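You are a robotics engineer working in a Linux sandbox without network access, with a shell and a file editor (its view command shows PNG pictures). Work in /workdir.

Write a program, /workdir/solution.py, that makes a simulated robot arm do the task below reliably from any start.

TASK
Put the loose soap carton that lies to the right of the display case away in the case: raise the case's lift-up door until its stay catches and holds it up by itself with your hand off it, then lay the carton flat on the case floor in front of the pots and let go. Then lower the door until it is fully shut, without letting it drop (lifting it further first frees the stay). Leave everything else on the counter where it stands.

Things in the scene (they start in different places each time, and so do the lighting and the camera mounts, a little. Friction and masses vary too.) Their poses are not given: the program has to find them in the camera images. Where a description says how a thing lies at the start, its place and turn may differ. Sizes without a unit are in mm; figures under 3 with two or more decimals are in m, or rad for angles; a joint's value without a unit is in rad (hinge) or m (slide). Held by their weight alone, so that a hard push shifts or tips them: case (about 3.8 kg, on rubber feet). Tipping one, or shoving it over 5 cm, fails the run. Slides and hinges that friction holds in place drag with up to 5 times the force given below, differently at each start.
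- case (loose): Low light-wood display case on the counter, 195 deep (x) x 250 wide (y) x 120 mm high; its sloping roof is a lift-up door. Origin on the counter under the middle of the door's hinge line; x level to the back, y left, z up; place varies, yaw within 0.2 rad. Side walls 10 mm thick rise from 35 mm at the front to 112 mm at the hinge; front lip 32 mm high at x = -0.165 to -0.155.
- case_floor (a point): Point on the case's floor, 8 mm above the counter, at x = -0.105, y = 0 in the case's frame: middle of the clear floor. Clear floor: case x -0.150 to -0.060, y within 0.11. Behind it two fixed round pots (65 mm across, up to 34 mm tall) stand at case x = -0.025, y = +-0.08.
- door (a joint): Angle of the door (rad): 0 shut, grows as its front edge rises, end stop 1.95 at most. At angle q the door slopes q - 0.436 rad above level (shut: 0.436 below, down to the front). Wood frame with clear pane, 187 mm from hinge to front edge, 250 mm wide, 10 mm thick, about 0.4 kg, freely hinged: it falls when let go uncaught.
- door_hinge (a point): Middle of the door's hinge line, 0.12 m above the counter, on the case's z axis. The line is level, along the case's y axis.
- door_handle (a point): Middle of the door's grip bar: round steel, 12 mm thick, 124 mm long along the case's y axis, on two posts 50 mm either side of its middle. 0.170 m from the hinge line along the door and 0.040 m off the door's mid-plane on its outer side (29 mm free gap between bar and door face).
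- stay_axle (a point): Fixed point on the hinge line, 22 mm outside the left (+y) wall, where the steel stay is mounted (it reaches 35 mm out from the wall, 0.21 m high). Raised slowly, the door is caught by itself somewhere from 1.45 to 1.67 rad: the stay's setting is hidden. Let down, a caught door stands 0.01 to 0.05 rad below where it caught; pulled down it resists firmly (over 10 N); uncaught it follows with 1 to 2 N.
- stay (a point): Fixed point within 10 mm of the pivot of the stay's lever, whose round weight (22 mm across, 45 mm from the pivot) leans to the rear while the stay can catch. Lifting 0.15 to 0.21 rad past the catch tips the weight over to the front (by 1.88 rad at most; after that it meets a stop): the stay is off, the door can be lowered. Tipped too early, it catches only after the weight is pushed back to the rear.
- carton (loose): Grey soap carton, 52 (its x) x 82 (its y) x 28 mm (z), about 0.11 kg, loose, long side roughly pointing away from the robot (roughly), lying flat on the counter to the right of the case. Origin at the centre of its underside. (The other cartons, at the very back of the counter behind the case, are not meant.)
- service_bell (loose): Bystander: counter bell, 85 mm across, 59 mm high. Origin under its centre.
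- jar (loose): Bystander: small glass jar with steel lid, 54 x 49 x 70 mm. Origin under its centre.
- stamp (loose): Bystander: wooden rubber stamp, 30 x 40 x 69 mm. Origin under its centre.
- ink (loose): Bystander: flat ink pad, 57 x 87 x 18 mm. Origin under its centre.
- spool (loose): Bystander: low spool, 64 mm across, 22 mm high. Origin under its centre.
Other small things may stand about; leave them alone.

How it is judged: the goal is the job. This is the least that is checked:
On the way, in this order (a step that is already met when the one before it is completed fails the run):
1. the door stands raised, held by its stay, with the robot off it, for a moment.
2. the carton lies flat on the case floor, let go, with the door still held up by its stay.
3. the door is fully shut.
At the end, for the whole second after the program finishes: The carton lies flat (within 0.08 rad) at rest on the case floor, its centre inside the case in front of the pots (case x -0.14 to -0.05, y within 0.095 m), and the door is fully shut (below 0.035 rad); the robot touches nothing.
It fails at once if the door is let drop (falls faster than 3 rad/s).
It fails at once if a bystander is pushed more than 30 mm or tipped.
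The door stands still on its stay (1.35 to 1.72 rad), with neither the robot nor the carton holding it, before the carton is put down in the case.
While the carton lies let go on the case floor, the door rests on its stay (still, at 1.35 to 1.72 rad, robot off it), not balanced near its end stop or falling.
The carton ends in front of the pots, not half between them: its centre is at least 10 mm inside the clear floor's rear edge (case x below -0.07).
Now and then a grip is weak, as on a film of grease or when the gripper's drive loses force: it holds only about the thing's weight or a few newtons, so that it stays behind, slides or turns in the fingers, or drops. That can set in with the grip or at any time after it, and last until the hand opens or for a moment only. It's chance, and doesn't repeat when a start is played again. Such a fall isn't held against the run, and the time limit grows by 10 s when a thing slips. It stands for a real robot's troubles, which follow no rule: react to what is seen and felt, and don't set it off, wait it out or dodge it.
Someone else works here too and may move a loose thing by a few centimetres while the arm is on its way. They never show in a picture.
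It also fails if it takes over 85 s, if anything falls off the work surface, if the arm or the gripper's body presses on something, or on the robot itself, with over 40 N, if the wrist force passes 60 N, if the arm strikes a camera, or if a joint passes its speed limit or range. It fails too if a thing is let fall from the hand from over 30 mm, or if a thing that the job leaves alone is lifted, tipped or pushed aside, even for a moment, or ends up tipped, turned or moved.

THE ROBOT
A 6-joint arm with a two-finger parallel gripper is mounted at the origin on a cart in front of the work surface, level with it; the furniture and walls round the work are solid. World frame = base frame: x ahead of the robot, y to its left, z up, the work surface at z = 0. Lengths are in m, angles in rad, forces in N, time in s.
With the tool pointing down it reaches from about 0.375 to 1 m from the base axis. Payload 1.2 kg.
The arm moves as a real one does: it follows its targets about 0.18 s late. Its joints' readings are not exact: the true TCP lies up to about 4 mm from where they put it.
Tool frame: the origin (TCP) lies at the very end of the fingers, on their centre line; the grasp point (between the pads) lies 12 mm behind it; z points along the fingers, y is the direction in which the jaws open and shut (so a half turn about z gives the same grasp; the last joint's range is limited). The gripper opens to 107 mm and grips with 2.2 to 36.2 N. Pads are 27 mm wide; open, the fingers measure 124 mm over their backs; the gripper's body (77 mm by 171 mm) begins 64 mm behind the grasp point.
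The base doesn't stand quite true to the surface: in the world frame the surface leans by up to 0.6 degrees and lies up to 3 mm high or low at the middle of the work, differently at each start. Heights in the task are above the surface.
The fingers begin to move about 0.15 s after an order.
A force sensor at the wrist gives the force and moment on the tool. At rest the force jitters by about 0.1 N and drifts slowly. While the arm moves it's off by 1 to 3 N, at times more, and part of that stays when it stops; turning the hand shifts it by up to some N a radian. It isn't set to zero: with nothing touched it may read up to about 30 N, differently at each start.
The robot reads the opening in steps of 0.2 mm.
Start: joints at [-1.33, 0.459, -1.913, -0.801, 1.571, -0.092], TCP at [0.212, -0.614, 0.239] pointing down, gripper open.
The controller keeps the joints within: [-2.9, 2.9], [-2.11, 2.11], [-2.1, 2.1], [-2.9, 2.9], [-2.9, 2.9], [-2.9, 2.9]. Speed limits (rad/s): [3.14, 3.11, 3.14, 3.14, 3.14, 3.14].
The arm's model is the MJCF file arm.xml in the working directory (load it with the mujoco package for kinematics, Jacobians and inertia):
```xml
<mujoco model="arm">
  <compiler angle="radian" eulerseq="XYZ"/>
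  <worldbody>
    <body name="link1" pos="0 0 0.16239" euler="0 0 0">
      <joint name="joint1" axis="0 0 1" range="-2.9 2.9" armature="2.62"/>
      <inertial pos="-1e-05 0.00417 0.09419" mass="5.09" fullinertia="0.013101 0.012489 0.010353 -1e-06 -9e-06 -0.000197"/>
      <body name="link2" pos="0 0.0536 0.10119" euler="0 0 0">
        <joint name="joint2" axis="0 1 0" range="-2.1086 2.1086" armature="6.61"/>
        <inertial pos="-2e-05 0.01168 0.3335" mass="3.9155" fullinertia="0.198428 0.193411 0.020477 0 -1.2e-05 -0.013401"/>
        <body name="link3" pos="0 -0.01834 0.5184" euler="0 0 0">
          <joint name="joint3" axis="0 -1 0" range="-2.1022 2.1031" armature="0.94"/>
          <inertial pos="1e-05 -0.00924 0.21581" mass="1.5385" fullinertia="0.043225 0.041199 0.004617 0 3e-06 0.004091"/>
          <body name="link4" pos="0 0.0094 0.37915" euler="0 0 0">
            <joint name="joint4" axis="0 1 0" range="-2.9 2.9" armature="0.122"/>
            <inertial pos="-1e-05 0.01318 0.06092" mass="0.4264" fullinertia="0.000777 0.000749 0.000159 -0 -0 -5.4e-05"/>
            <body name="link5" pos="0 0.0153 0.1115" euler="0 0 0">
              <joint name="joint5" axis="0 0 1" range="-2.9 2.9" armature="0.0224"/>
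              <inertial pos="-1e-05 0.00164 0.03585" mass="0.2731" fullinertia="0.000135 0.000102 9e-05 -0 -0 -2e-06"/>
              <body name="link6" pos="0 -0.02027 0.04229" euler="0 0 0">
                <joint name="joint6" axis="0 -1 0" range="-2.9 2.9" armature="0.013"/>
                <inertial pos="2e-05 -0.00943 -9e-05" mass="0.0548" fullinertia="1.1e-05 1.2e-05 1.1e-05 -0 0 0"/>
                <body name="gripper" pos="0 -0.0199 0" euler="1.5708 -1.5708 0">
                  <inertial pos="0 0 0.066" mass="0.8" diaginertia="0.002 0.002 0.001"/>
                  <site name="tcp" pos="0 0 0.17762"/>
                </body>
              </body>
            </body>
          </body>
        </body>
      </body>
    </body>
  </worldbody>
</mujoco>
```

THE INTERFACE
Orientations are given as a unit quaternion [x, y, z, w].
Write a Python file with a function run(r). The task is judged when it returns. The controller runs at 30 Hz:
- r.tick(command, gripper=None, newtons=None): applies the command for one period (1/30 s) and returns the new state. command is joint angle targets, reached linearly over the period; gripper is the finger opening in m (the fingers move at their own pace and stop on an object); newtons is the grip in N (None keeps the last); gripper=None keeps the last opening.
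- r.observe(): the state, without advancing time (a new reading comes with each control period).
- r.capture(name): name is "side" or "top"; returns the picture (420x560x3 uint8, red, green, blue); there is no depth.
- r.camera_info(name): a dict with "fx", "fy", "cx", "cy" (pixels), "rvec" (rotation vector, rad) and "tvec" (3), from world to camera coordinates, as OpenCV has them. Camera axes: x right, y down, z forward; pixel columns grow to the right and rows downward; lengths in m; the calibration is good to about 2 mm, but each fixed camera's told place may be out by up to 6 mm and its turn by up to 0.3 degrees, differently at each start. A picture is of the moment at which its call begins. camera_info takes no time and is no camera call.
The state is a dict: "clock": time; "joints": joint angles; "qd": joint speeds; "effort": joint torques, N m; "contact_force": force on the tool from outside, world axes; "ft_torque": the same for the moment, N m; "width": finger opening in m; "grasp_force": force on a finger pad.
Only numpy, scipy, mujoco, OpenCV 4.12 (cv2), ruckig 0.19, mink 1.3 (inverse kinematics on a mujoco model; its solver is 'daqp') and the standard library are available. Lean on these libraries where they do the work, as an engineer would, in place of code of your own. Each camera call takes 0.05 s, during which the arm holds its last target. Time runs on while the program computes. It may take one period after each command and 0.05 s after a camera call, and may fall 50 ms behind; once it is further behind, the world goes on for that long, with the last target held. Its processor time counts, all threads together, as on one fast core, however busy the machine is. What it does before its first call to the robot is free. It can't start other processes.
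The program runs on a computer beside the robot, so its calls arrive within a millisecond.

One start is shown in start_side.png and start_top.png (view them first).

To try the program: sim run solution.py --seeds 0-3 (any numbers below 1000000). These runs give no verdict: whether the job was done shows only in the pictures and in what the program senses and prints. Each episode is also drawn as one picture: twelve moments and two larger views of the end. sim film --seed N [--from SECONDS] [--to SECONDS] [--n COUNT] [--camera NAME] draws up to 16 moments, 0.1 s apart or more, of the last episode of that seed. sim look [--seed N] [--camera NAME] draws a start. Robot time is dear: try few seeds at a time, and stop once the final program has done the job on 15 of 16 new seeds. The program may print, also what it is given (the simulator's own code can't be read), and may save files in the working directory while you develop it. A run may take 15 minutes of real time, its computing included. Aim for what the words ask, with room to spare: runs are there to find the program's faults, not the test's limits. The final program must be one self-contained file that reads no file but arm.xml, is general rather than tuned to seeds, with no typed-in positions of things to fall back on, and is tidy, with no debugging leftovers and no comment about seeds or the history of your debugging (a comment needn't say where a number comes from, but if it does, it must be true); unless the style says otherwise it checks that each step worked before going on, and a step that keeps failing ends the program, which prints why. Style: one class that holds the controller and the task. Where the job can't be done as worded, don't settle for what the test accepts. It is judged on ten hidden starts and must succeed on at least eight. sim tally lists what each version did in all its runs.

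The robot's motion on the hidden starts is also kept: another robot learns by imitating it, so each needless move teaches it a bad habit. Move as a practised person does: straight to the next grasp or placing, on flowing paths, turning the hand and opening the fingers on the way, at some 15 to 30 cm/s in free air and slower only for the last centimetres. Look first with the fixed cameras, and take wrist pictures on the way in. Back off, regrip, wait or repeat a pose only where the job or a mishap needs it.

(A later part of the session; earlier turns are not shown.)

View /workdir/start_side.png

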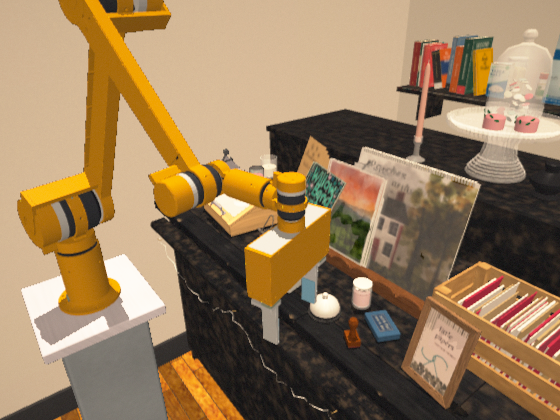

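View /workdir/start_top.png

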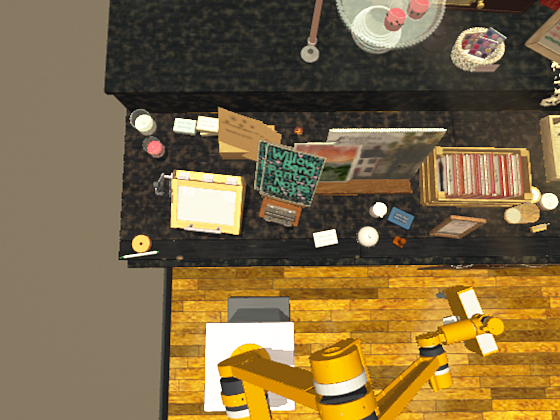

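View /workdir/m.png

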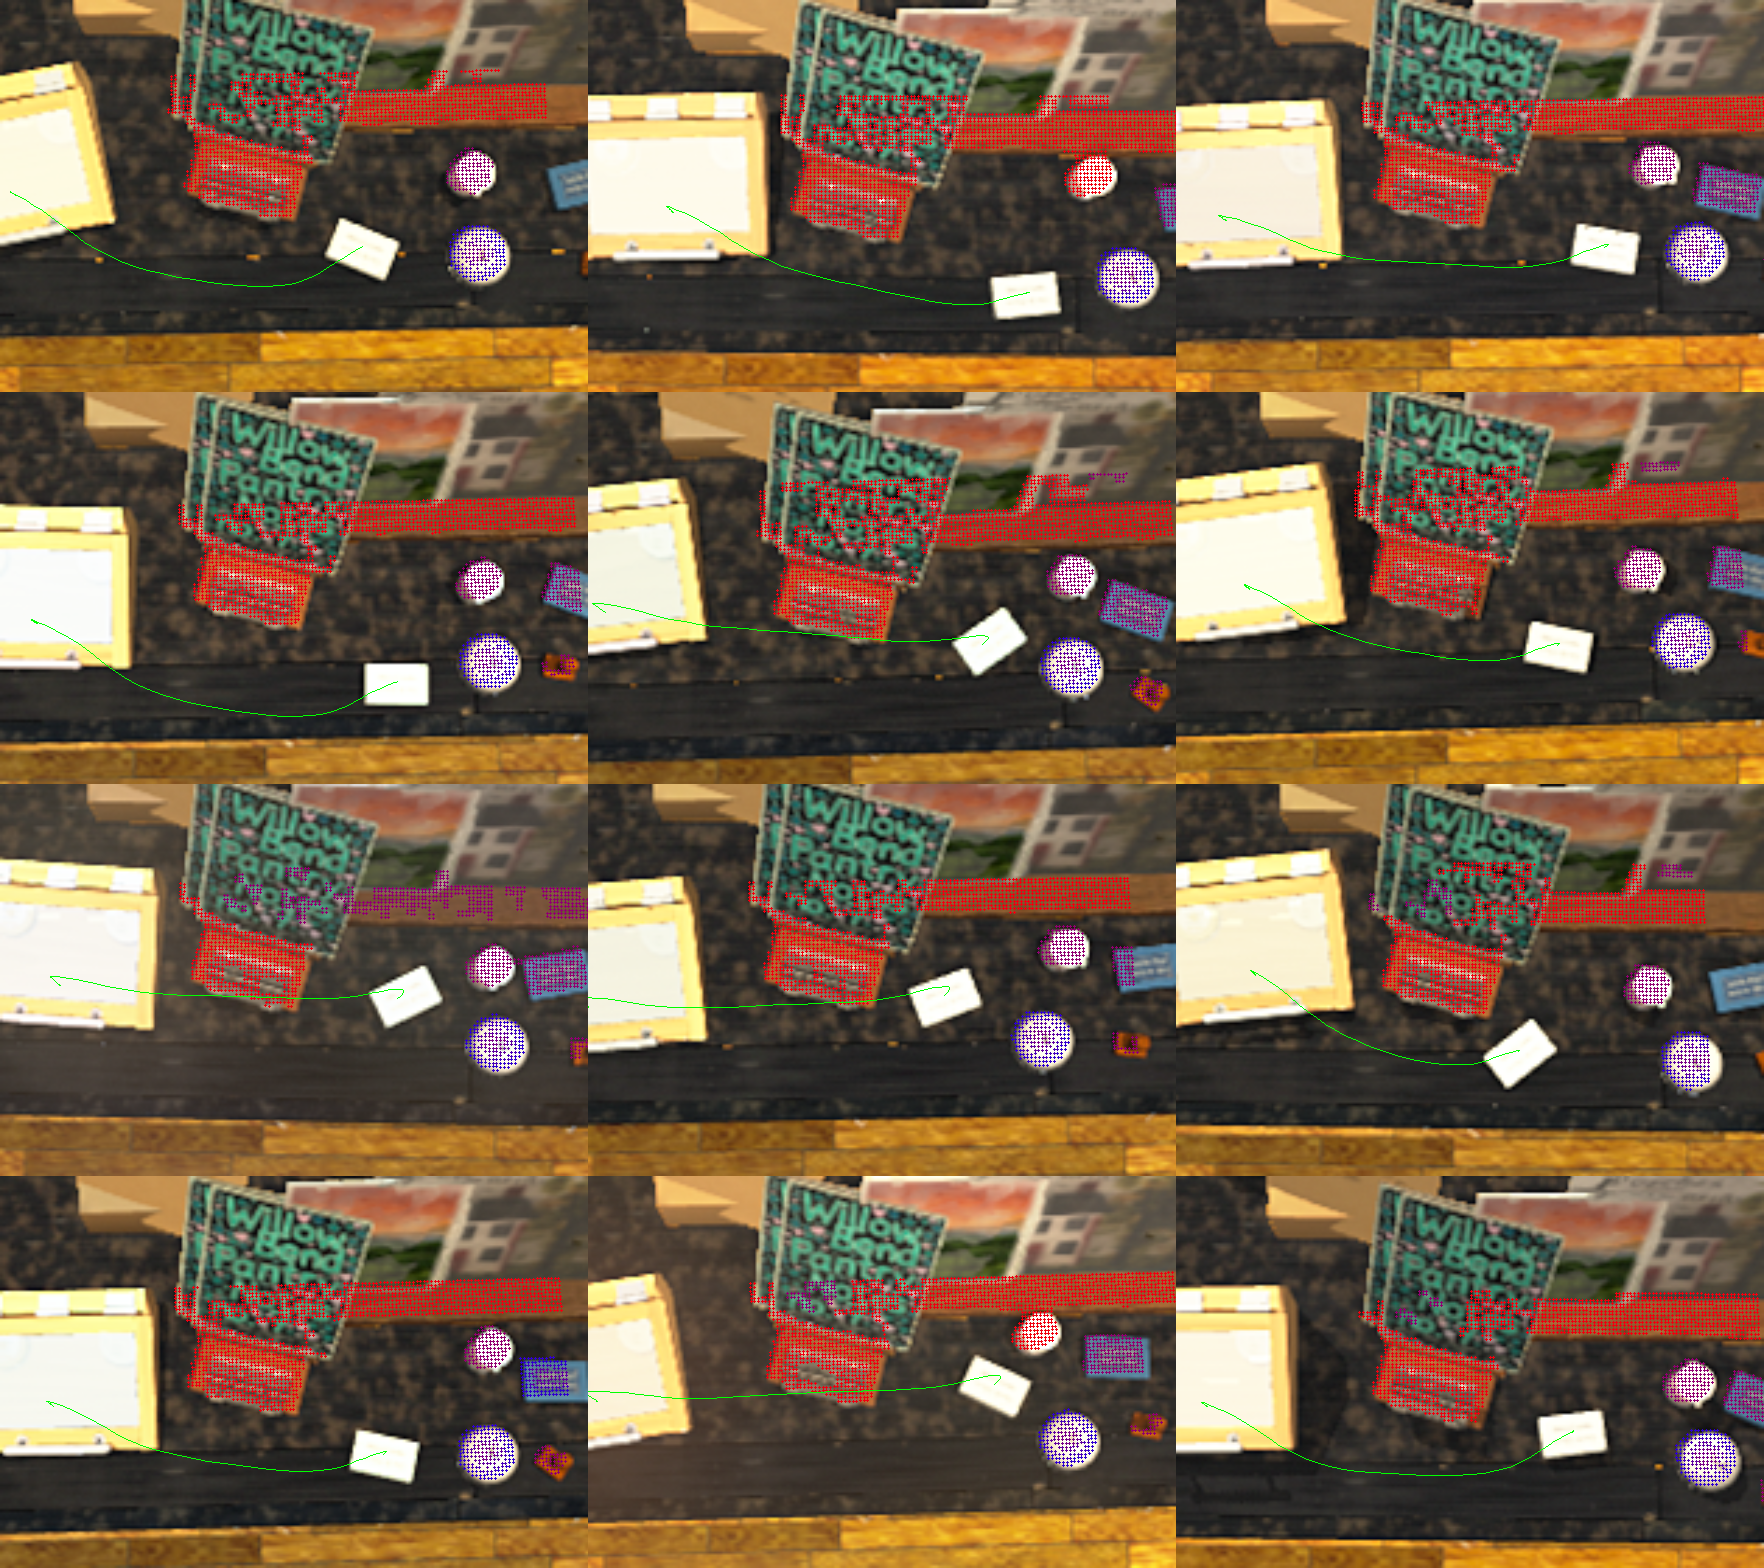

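```bash
cd /workdir; cat > dev/ed.py <<'E'
import re
def sub(a,b,f='solution.py'):
    s=open(f).read();assert s.count(a)==1,(s.count(a),a);open(f,'w').write(s.replace(a,b))
def method(name,new,f='solution.py'):
    s=open(f).read();m=re.search(r'    def %s\(.*?(?=\n    def |\n    @|\n    # ---|\n\ndef )'%name,s,re.S);assert m,name
    open(f,'w').write(s[:m.start()]+new.strip('\n')+'\n'+s[m.end():])
E
cat > /tmp/e.py <<'E'
from ed import *
method('way_to_case','''
    def way_to_case(self, grasp):
        """A low carry over free counter, in front of whatever stands between, and in over the lip."""
        place = grasp.place
        heading = self.case[2] + place.turn
        here = self.fk(self.q)[0]
        touch = self.pivot_point(grasp, place, place.tilt - grasp.tilt)
        lift = [self.lean(here + .04 * Z, grasp.heading, grasp.tilt)] if here[2] < GRASP_HEIGHT + .02 else []
        x, y, _ = self.clutter.T
        between = (y > here[1]) & (x < np.interp(y, (here[1], touch[1]), (here[0], touch[0])) + .06)
        if between.any():
            front, first, last = x[between].min(), y[between].min(), y[between].max()
        else:
            front, first, last = np.inf, *(here[1] + np.array([.5, .55]) * (touch - here)[1])
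        best = (-np.inf, None)
        for room, height in ((.055, .095), (.07, .1), (.085, .105), (.07, .125), (.09, .13), (.05, .18)):
            corners = list(lift)
            for y, z in ((max(first - .06, here[1] + .01), height - .025), (last + .05, height)):
                share = np.clip((y - here[1]) / (touch - here)[1], 0, 1)
                x = min(front - room, here[0] + share * (touch - here)[0])
                if lift or y > here[1] + .05:
                    corners.append(self.lean(np.array([x, y, z]), grasp.heading + share * (heading - grasp.heading),
                                             grasp.tilt))
            corners += [self.lean(np.r_[touch[:2], z], heading, place.tilt)
                        for z in (height + .005, touch[2] + .035, touch[2] + .01)]
            gap = np.inf
            for q in self.spline([self.q] + corners)(np.linspace(.15, .72, 18)):
                self.fk(q)
                gap = min(gap, self.clutter_gap(("load", "fingers", "palm")), self.gap(("motor", "wrist"), ("door",)),
                          self.gap(("load", "fingers", "palm"), ("lip", "right wall")))
                if gap < best[0]:
                    break
            if gap > best[0]:
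                best = (gap, corners)
            if gap > .012:
                break
        return best[1]
''')
sub("from scipy.ndimage import gaussian_filter1d, maximum_filter1d\n","")
sub("brentq, least_squares, minimize","brentq, least_squares")
sub("        self.build_model()\n","        cv2.setNumThreads(1)\n        self.build_model()\n")
sub("cv2.MORPH_CLOSE, np.ones((3, 3)))","cv2.MORPH_CLOSE, np.ones((3, 3)))\n        cv2.drawContours(things, cv2.findContours(things, cv2.RETR_EXTERNAL, cv2.CHAIN_APPROX_SIMPLE)[0], -1, 1, -1)")
sub("        layers = []\n","        layers, sparse = [], (np.indices(things.shape) % 2 == 0).all(0)\n")
sub("pixels[rim | (layer > 0) & (heights < z + .011)]","pixels[rim | sparse & (layer > 0) & (heights < z + .011)]")
sub("diff_step=None, ","")
E
PYTHONPATH=dev python /tmp/e.py
cat > dev/paths.py <<'E'
from off import *
rng=np.random.default_rng(0)
def scan(T,P,parts,others,clut=()):
    g=[];c=[]
    for q in P:
        T.fk(q);g.append(min((T.gap([a],[b]),a,b) for a in parts for b in others));c.append(T.clutter_gap(clut) if clut else 1)
    i=min(range(len(g)),key=lambda i:g[i][0]);return '%3.0f %s/%s@%.2f c%.0f'%(g[i][0]*1e3,g[i][1][:3],g[i][2][:5],i/len(g),min(c)*1e3)
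for k in range(12):
  T=make(k);seen=T.case.copy()
  for rest,case in ((1.40,seen),(1.66,seen),(1.40,np.array([[.62,.125,-.2],[.62,.225,-.2],[.675,.225,-.2],[.62,.125,.2],[.675,.125,-.2],[.62,.125,0]])[k%6])):
    T.case=case;T.rest_angle=rest;T.q=T.bar_joints(rest);T.step*=0
    try:
        g=T.plan_grasp();T.pose_scene(g);P=T.timed_path(T.way_to_carton(g),.025);T.model.geom_size[T.geom['fingers'],1]=.024
        a=scan(T,P[12:],ARM_PARTS,CASE_PARTS+('door',),('palm','fingers','lug'))+' %.1fs'%(len(P)/30);T.q=P[-1];g.place=p=T.plan_place(g)
        cs,t=tm(T.way_to_case,g);P=T.timed_path(cs,.025,True);zmax=max(T.fk(q)[0][2] for q in P)
        b=scan(T,P,ARM_PARTS+('load',),CASE_PARTS+('door',),('palm','fingers','load'))+' z%.0f %.1fs %dms'%(zmax*1e3,len(P)/30,t)
        T.q=T.ik(T.pivot_point(g,p,0),T.hand(T.case[2]+p.turn,p.tilt));T.fk(T.q);dd=T.gap(('motor','wrist','forearm'),('door',));e=-T.q[2]
        P=T.timed_path(T.way_to_raised_bar(),.04);T.model.geom_size[T.geom['fingers'],1]=(g.width+.016)/2+.009
        c=scan(T,P[:len(P)//2],ARM_PARTS,CASE_PARTS+('door',));T.model.geom_size[T.geom['fingers'],1]=.025
        c+=' '+scan(T,P[len(P)//2:-14],ARM_PARTS,('door',))+' %.1fs'%(len(P)/30)
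        print(k,rest,'t%.0f>%.0f d%.0f e%.2f'%(np.degrees(g.tilt),np.degrees(p.tilt),dd*1e3,e),'|',a,'|',b,'|',c)
    except Failure as e: print(k,rest,case,e)
E
export OMP_NUM_THREADS=1 OPENBLAS_NUM_THREADS=1; python dev/off.py; python dev/paths.py
```

View /workdir/m.png

```text
0 [0.6462 0.2138 0.1769] [ 0.459  -0.2657  2.7285] w82 h-24 t48 gap38 [-0.1149 -0.0075] turn0 t50 [ 0.4121 -0.2395  0.08  ] 5331 367 2 13 49
1 [0.6476 0.1255 0.0239] [ 0.4279 -0.3442  0.0981] w82 h6 t48 gap34 [-0.1143 -0.0036] turn1 t51 [ 0.4261 -0.2387  0.075 ] 4726 337 2 14 28
2 [0.6241 0.1442 0.0327] [ 0.4676 -0.3401  2.9545] w82 h-11 t48 gap16 [-0.114   0.0242] turn-1 t52 [ 0.4255 -0.241   0.1   ] 4014 792 4 47 46
3 [ 0.6246  0.1702 -0.0428] [ 0.4208 -0.3047 -0.0215] w82 h-1 t48 gap23 [-0.1151 -0.0018] turn-0 t54 [ 0.4249 -0.232   0.075 ] 4711 674 6 45 30
4 [0.6676 0.1934 0.0816] [ 0.4953 -0.3187  0.573 ] w52 h-57 t27 gap24 [-0.1014 -0.0005] turn-0 t52 [ 0.447  -0.2498  0.155 ] 5577 1252 10 22 89
5 [0.6575 0.1432 0.0948] [ 0.4571 -0.2833  2.9157] w82 h-13 t48 gap50 [-0.1149 -0.0039] turn0 t49 [ 0.4252 -0.2391  0.075 ] 5193 921 8 23 30
6 [ 0.6464  0.1318 -0.0499] [ 0.5228 -0.3247  0.4699] w52 h-63 t27 gap22 [-0.1014 -0.0013] turn0 t53 [ 0.406  -0.2521  0.105 ] 4614 1217 10 21 57
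7 [0.6224 0.1807 0.0717] [ 0.5129 -0.2724  0.3529] w82 h20 t41 gap17 [-0.1149  0.0219] turn-0 t53 [ 0.4108 -0.2523  0.08  ] 4358 1207 10 44 39
8 [0.6641 0.1471 0.1092] [ 0.4507 -0.219   0.6654] w82 h38 t48 gap50 [-0.1152  0.    ] turn1 t52 [ 0.4051 -0.209   0.105 ] 5010 1152 10 10 93
9 [ 0.6272  0.1326 -0.0046] [ 0.4395 -0.2936  2.9004] w82 h-14 t48 gap36 [-0.1127  0.0094] turn-2 t52 [ 0.425  -0.2372  0.075 ] 3637 414 5 22 23
10 [0.624  0.2163 0.1336] [ 0.5214 -0.3442  2.6594] w82 h-28 t48 gap17 [-0.1144 -0.0111] turn1 t52 [ 0.4263 -0.2603  0.075 ] 4679 1021 2 33 35
11 [0.6324 0.1998 0.0229] [ 0.4901 -0.2969  0.1438] w82 h8 t48 gap50 [-0.1132 -0.0154] turn1 t54 [ 0.4245 -0.2446  0.1   ] 4421 454 10 16 52
0 1.4 t48>50 d25 e1.98 |   0 fin/door@0.03 c34 3.4s |   0 loa/right@0.60 c33 z102 3.1s 48ms |   0 lug/door@0.51 c1000   0 fin/door@0.17 c1000 2.5s
0 1.66 t48>48 d50 e1.95 |   4 fin/door@0.00 c34 3.5s |   0 loa/right@0.59 c18 z99 3.1s 32ms |   0 fin/door@0.78 c1000   0 fin/door@0.26 c1000 2.5s
0 1.4 t48>53 d2 e2.05 |   0 fin/door@0.04 c34 3.4s |   0 fin/lip@0.54 c30 z102 2.9s 44ms |   0 fin/lip@0.08 c1000   0 fin/door@0.08 c1000 2.5s
1 1.4 t48>51 d25 e2.05 |   0 fin/door@0.03 c50 3.5s |   0 loa/right@0.60 c21 z98 2.9s 30ms |   0 fin/lip@0.24 c1000   0 fin/door@0.22 c1000 2.5s
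1 1.66 t48>48 d50 e2.01 |   0 fin/door@0.02 c50 3.6s |   0 fin/right@0.61 c21 z99 2.9s 29ms |   0 fin/lip@0.27 c1000   0 fin/door@0.13 c1000 2.5s
1 1.4 t48>59 d13 e1.92 |   0 fin/door@0.05 c50 4.1s |  -2 lug/door@0.62 c16 z176 3.6s 91ms |   0 fin/lip@0.18 c1000   0 fin/door@0.42 c1000 2.5s
2 1.4 t48>52 d15 e2.06 |   0 fin/door@0.03 c46 3.5s |   0 loa/right@0.61 c16 z101 3.1s 37ms |   0 pal/lip@0.24 c1000   0 fin/door@0.22 c1000 2.5s
2 1.66 t48>51 d50 e2.06 |   0 fin/door@0.03 c46 3.6s |   0 loa/right@0.55 c16 z98 3.0s 23ms |   0 fin/left @0.22 c1000   0 fin/door@0.39 c1000 2.5s
2 1.4 t48>59 d16 e1.87 |  13 fin/door@0.00 c46 4.0s |   0 loa/right@0.63 c16 z122 3.3s 57ms |   0 fin/lip@0.21 c1000   0 fin/door@0.46 c1000 2.5s
3 1.4 t48>53 d12 e2.06 |   0 fin/door@0.05 c50 3.6s |   0 loa/lip@0.65 c23 z101 3.0s 47ms |   0 fin/lip@0.27 c1000   0 fin/door@0.22 c1000 2.5s
3 1.66 t48>48 d33 e1.99 |   4 fin/door@0.00 c50 3.6s |   0 loa/right@0.61 c23 z123 3.0s 54ms |   0 fin/lip@0.05 c1000   0 fin/door@0.30 c1000 2.5s
3 1.4 t48>51 d17 e2.06 |  12 fin/door@0.00 c50 3.3s |   0 loa/lip@0.63 c19 z99 2.7s 28ms |   0 pal/right@0.11 c1000   0 fin/door@0.04 c1000 2.5s
4 1.4 t27>52 d20 e1.94 |  13 fin/door@0.00 c24 3.5s |   0 loa/door@0.68 c17 z176 3.3s 99ms |   0 fin/lip@0.00 c1000   0 fin/door@0.26 c1000 2.5s
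4 1.66 t27>52 d50 e1.94 |   0 fin/door@0.06 c24 3.6s |   0 loa/door@0.71 c17 z177 3.3s 86ms |   0 fin/lip@0.08 c1000   0 fin/door@0.22 c1000 2.5s
4 1.4 [ 0.675  0.125 -0.2  ] the arm has no room to lay the carton under the raised door
5 1.4 t48>49 d25 e2.00 |  13 fin/door@0.00 c50 3.3s |   0 fin/right@0.65 c24 z98 2.9s 28ms |   0 fin/lip@0.00 c1000   0 fin/door@0.09 c1000 2.5s
5 1.66 t48>49 d50 e1.99 |   0 fin/door@0.04 c50 3.4s |   0 loa/lip@0.61 c23 z98 2.9s 28ms |   0 fin/lip@0.24 c1000   0 fin/door@0.17 c1000 2.5s
5 1.4 t48>51 d6 e2.06 |  12 fin/door@0.00 c50 3.3s |   0 fin/lip@0.89 c37 z126 3.0s 66ms |   0 fin/lip@0.00 c1000  13 fin/door@0.96 c1000 2.5s
6 1.4 t27>53 d16 e2.03 |   0 fin/door@0.04 c22 3.4s |   0 loa/lip@0.87 c11 z127 3.1s 52ms |   0 fin/lip@0.05 c1000  13 fin/door@0.96 c1000 2.5s
6 1.66 t27>52 d50 e2.02 |   0 fin/door@0.02 c22 3.5s |   0 fin/lip@0.87 c11 z127 3.1s 51ms |   0 fin/door@0.84 c1000   8 fin/door@0.96 c1000 2.5s
6 1.4 t27>56 d9 e2.04 |   0 fin/door@0.18 c22 3.6s |   0 loa/right@0.61 c12 z126 3.1s 52ms |   0 fin/lip@0.05 c1000   0 fin/door@0.26 c1000 2.5s
7 1.4 t41>51 d15 e2.05 |   0 fin/door@0.21 c17 3.5s |   0 loa/lip@0.93 c17 z124 3.2s 62ms |   0 fin/lip@0.38 c1000   0 fin/door@0.09 c1000 2.5s
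7 1.66 [0.6224 0.1807 0.0717] the arm has no room to lay the carton under the raised door
7 1.4 t41>59 d13 e1.92 |  -0 fin/door@0.25 c17 3.9s |   0 lug/door@0.60 c13 z119 3.4s 52ms |   0 fin/lip@0.29 c1000   0 fin/door@0.38 c1000 2.5s
8 1.4 t48>52 d38 e2.01 |  12 fin/door@0.00 c48 3.6s |   0 fin/lip@0.81 c29 z123 3.0s 66ms |   0 fin/lip@0.08 c1000   0 fin/door@0.22 c1000 2.5s
8 1.66 t48>52 d50 e2.01 |   0 fin/door@0.05 c46 3.6s |   0 fin/lip@0.81 c29 z123 3.0s 60ms |   0 fin/lip@0.11 c1000   8 fin/door@0.96 c1000 2.5s
8 1.4 t48>59 d16 e1.87 |   0 fin/door@0.17 c26 4.1s |   0 loa/right@0.67 c28 z99 3.2s 69ms |   0 fin/lip@0.21 c1000   0 fin/door@0.46 c1000 2.5s
9 1.4 t48>51 d10 e2.06 |  13 fin/door@0.00 c50 3.3s |   0 fin/right@0.60 c36 z102 2.9s 34ms |   0 fin/lip@0.27 c1000   0 fin/door@0.91 c1000 2.5s
9 1.66 t48>48 d44 e2.04 |   0 fin/door@0.01 c50 3.4s |   0 fin/lip@0.95 c20 z124 2.9s 43ms |   0 fin/lip@0.00 c1000   0 fin/door@0.22 c1000 2.5s
9 1.4 t48>51 d17 e2.06 |   0 fin/door@0.04 c50 3.2s |   0 fin/right@0.62 c24 z99 2.7s 24ms |   0 pal/right@0.11 c1000   0 fin/door@0.04 c1000 2.5s
10 1.4 t48>52 d25 e2.05 |  12 fin/door@0.00 c20 3.8s |   0 fin/lip@0.87 c17 z125 3.3s 66ms |   0 fin/right@0.00 c1000  13 fin/door@0.96 c1000 2.5s
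10 1.66 t48>48 d47 e1.99 |   4 fin/door@0.00 c20 3.8s |   0 fin/right@0.59 c14 z99 3.2s 25ms |   0 fin/lip@0.08 c1000   8 fin/door@0.96 c1000 2.5s
10 1.4 t48>57 d20 e2.00 |   0 fin/door@0.05 c20 3.6s |   0 loa/right@0.65 c17 z125 3.2s 74ms |   0 fin/lip@0.27 c1000  13 fin/door@0.96 c1000 2.5s
11 1.4 t48>55 d23 e2.06 |  13 fin/door@0.00 c50 3.6s |   0 loa/right@0.57 c33 z100 3.1s 44ms |   0 fin/right@0.24 c1000   0 fin/door@0.04 c1000 2.5s
11 1.66 t48>48 d37 e1.96 |   0 fin/door@0.08 c50 3.6s |   0 loa/right@0.61 c34 z126 3.3s 65ms |   0 fin/lip@0.05 c1000   0 fin/door@0.30 c1000 2.5s
11 1.4 t48>51 d6 e2.06 |  12 fin/door@0.00 c50 3.4s |   0 fin/right@0.50 c34 z101 3.0s 51ms |   0 fin/lip@0.00 c1000  13 fin/door@0.96 c1000 2.5s
```

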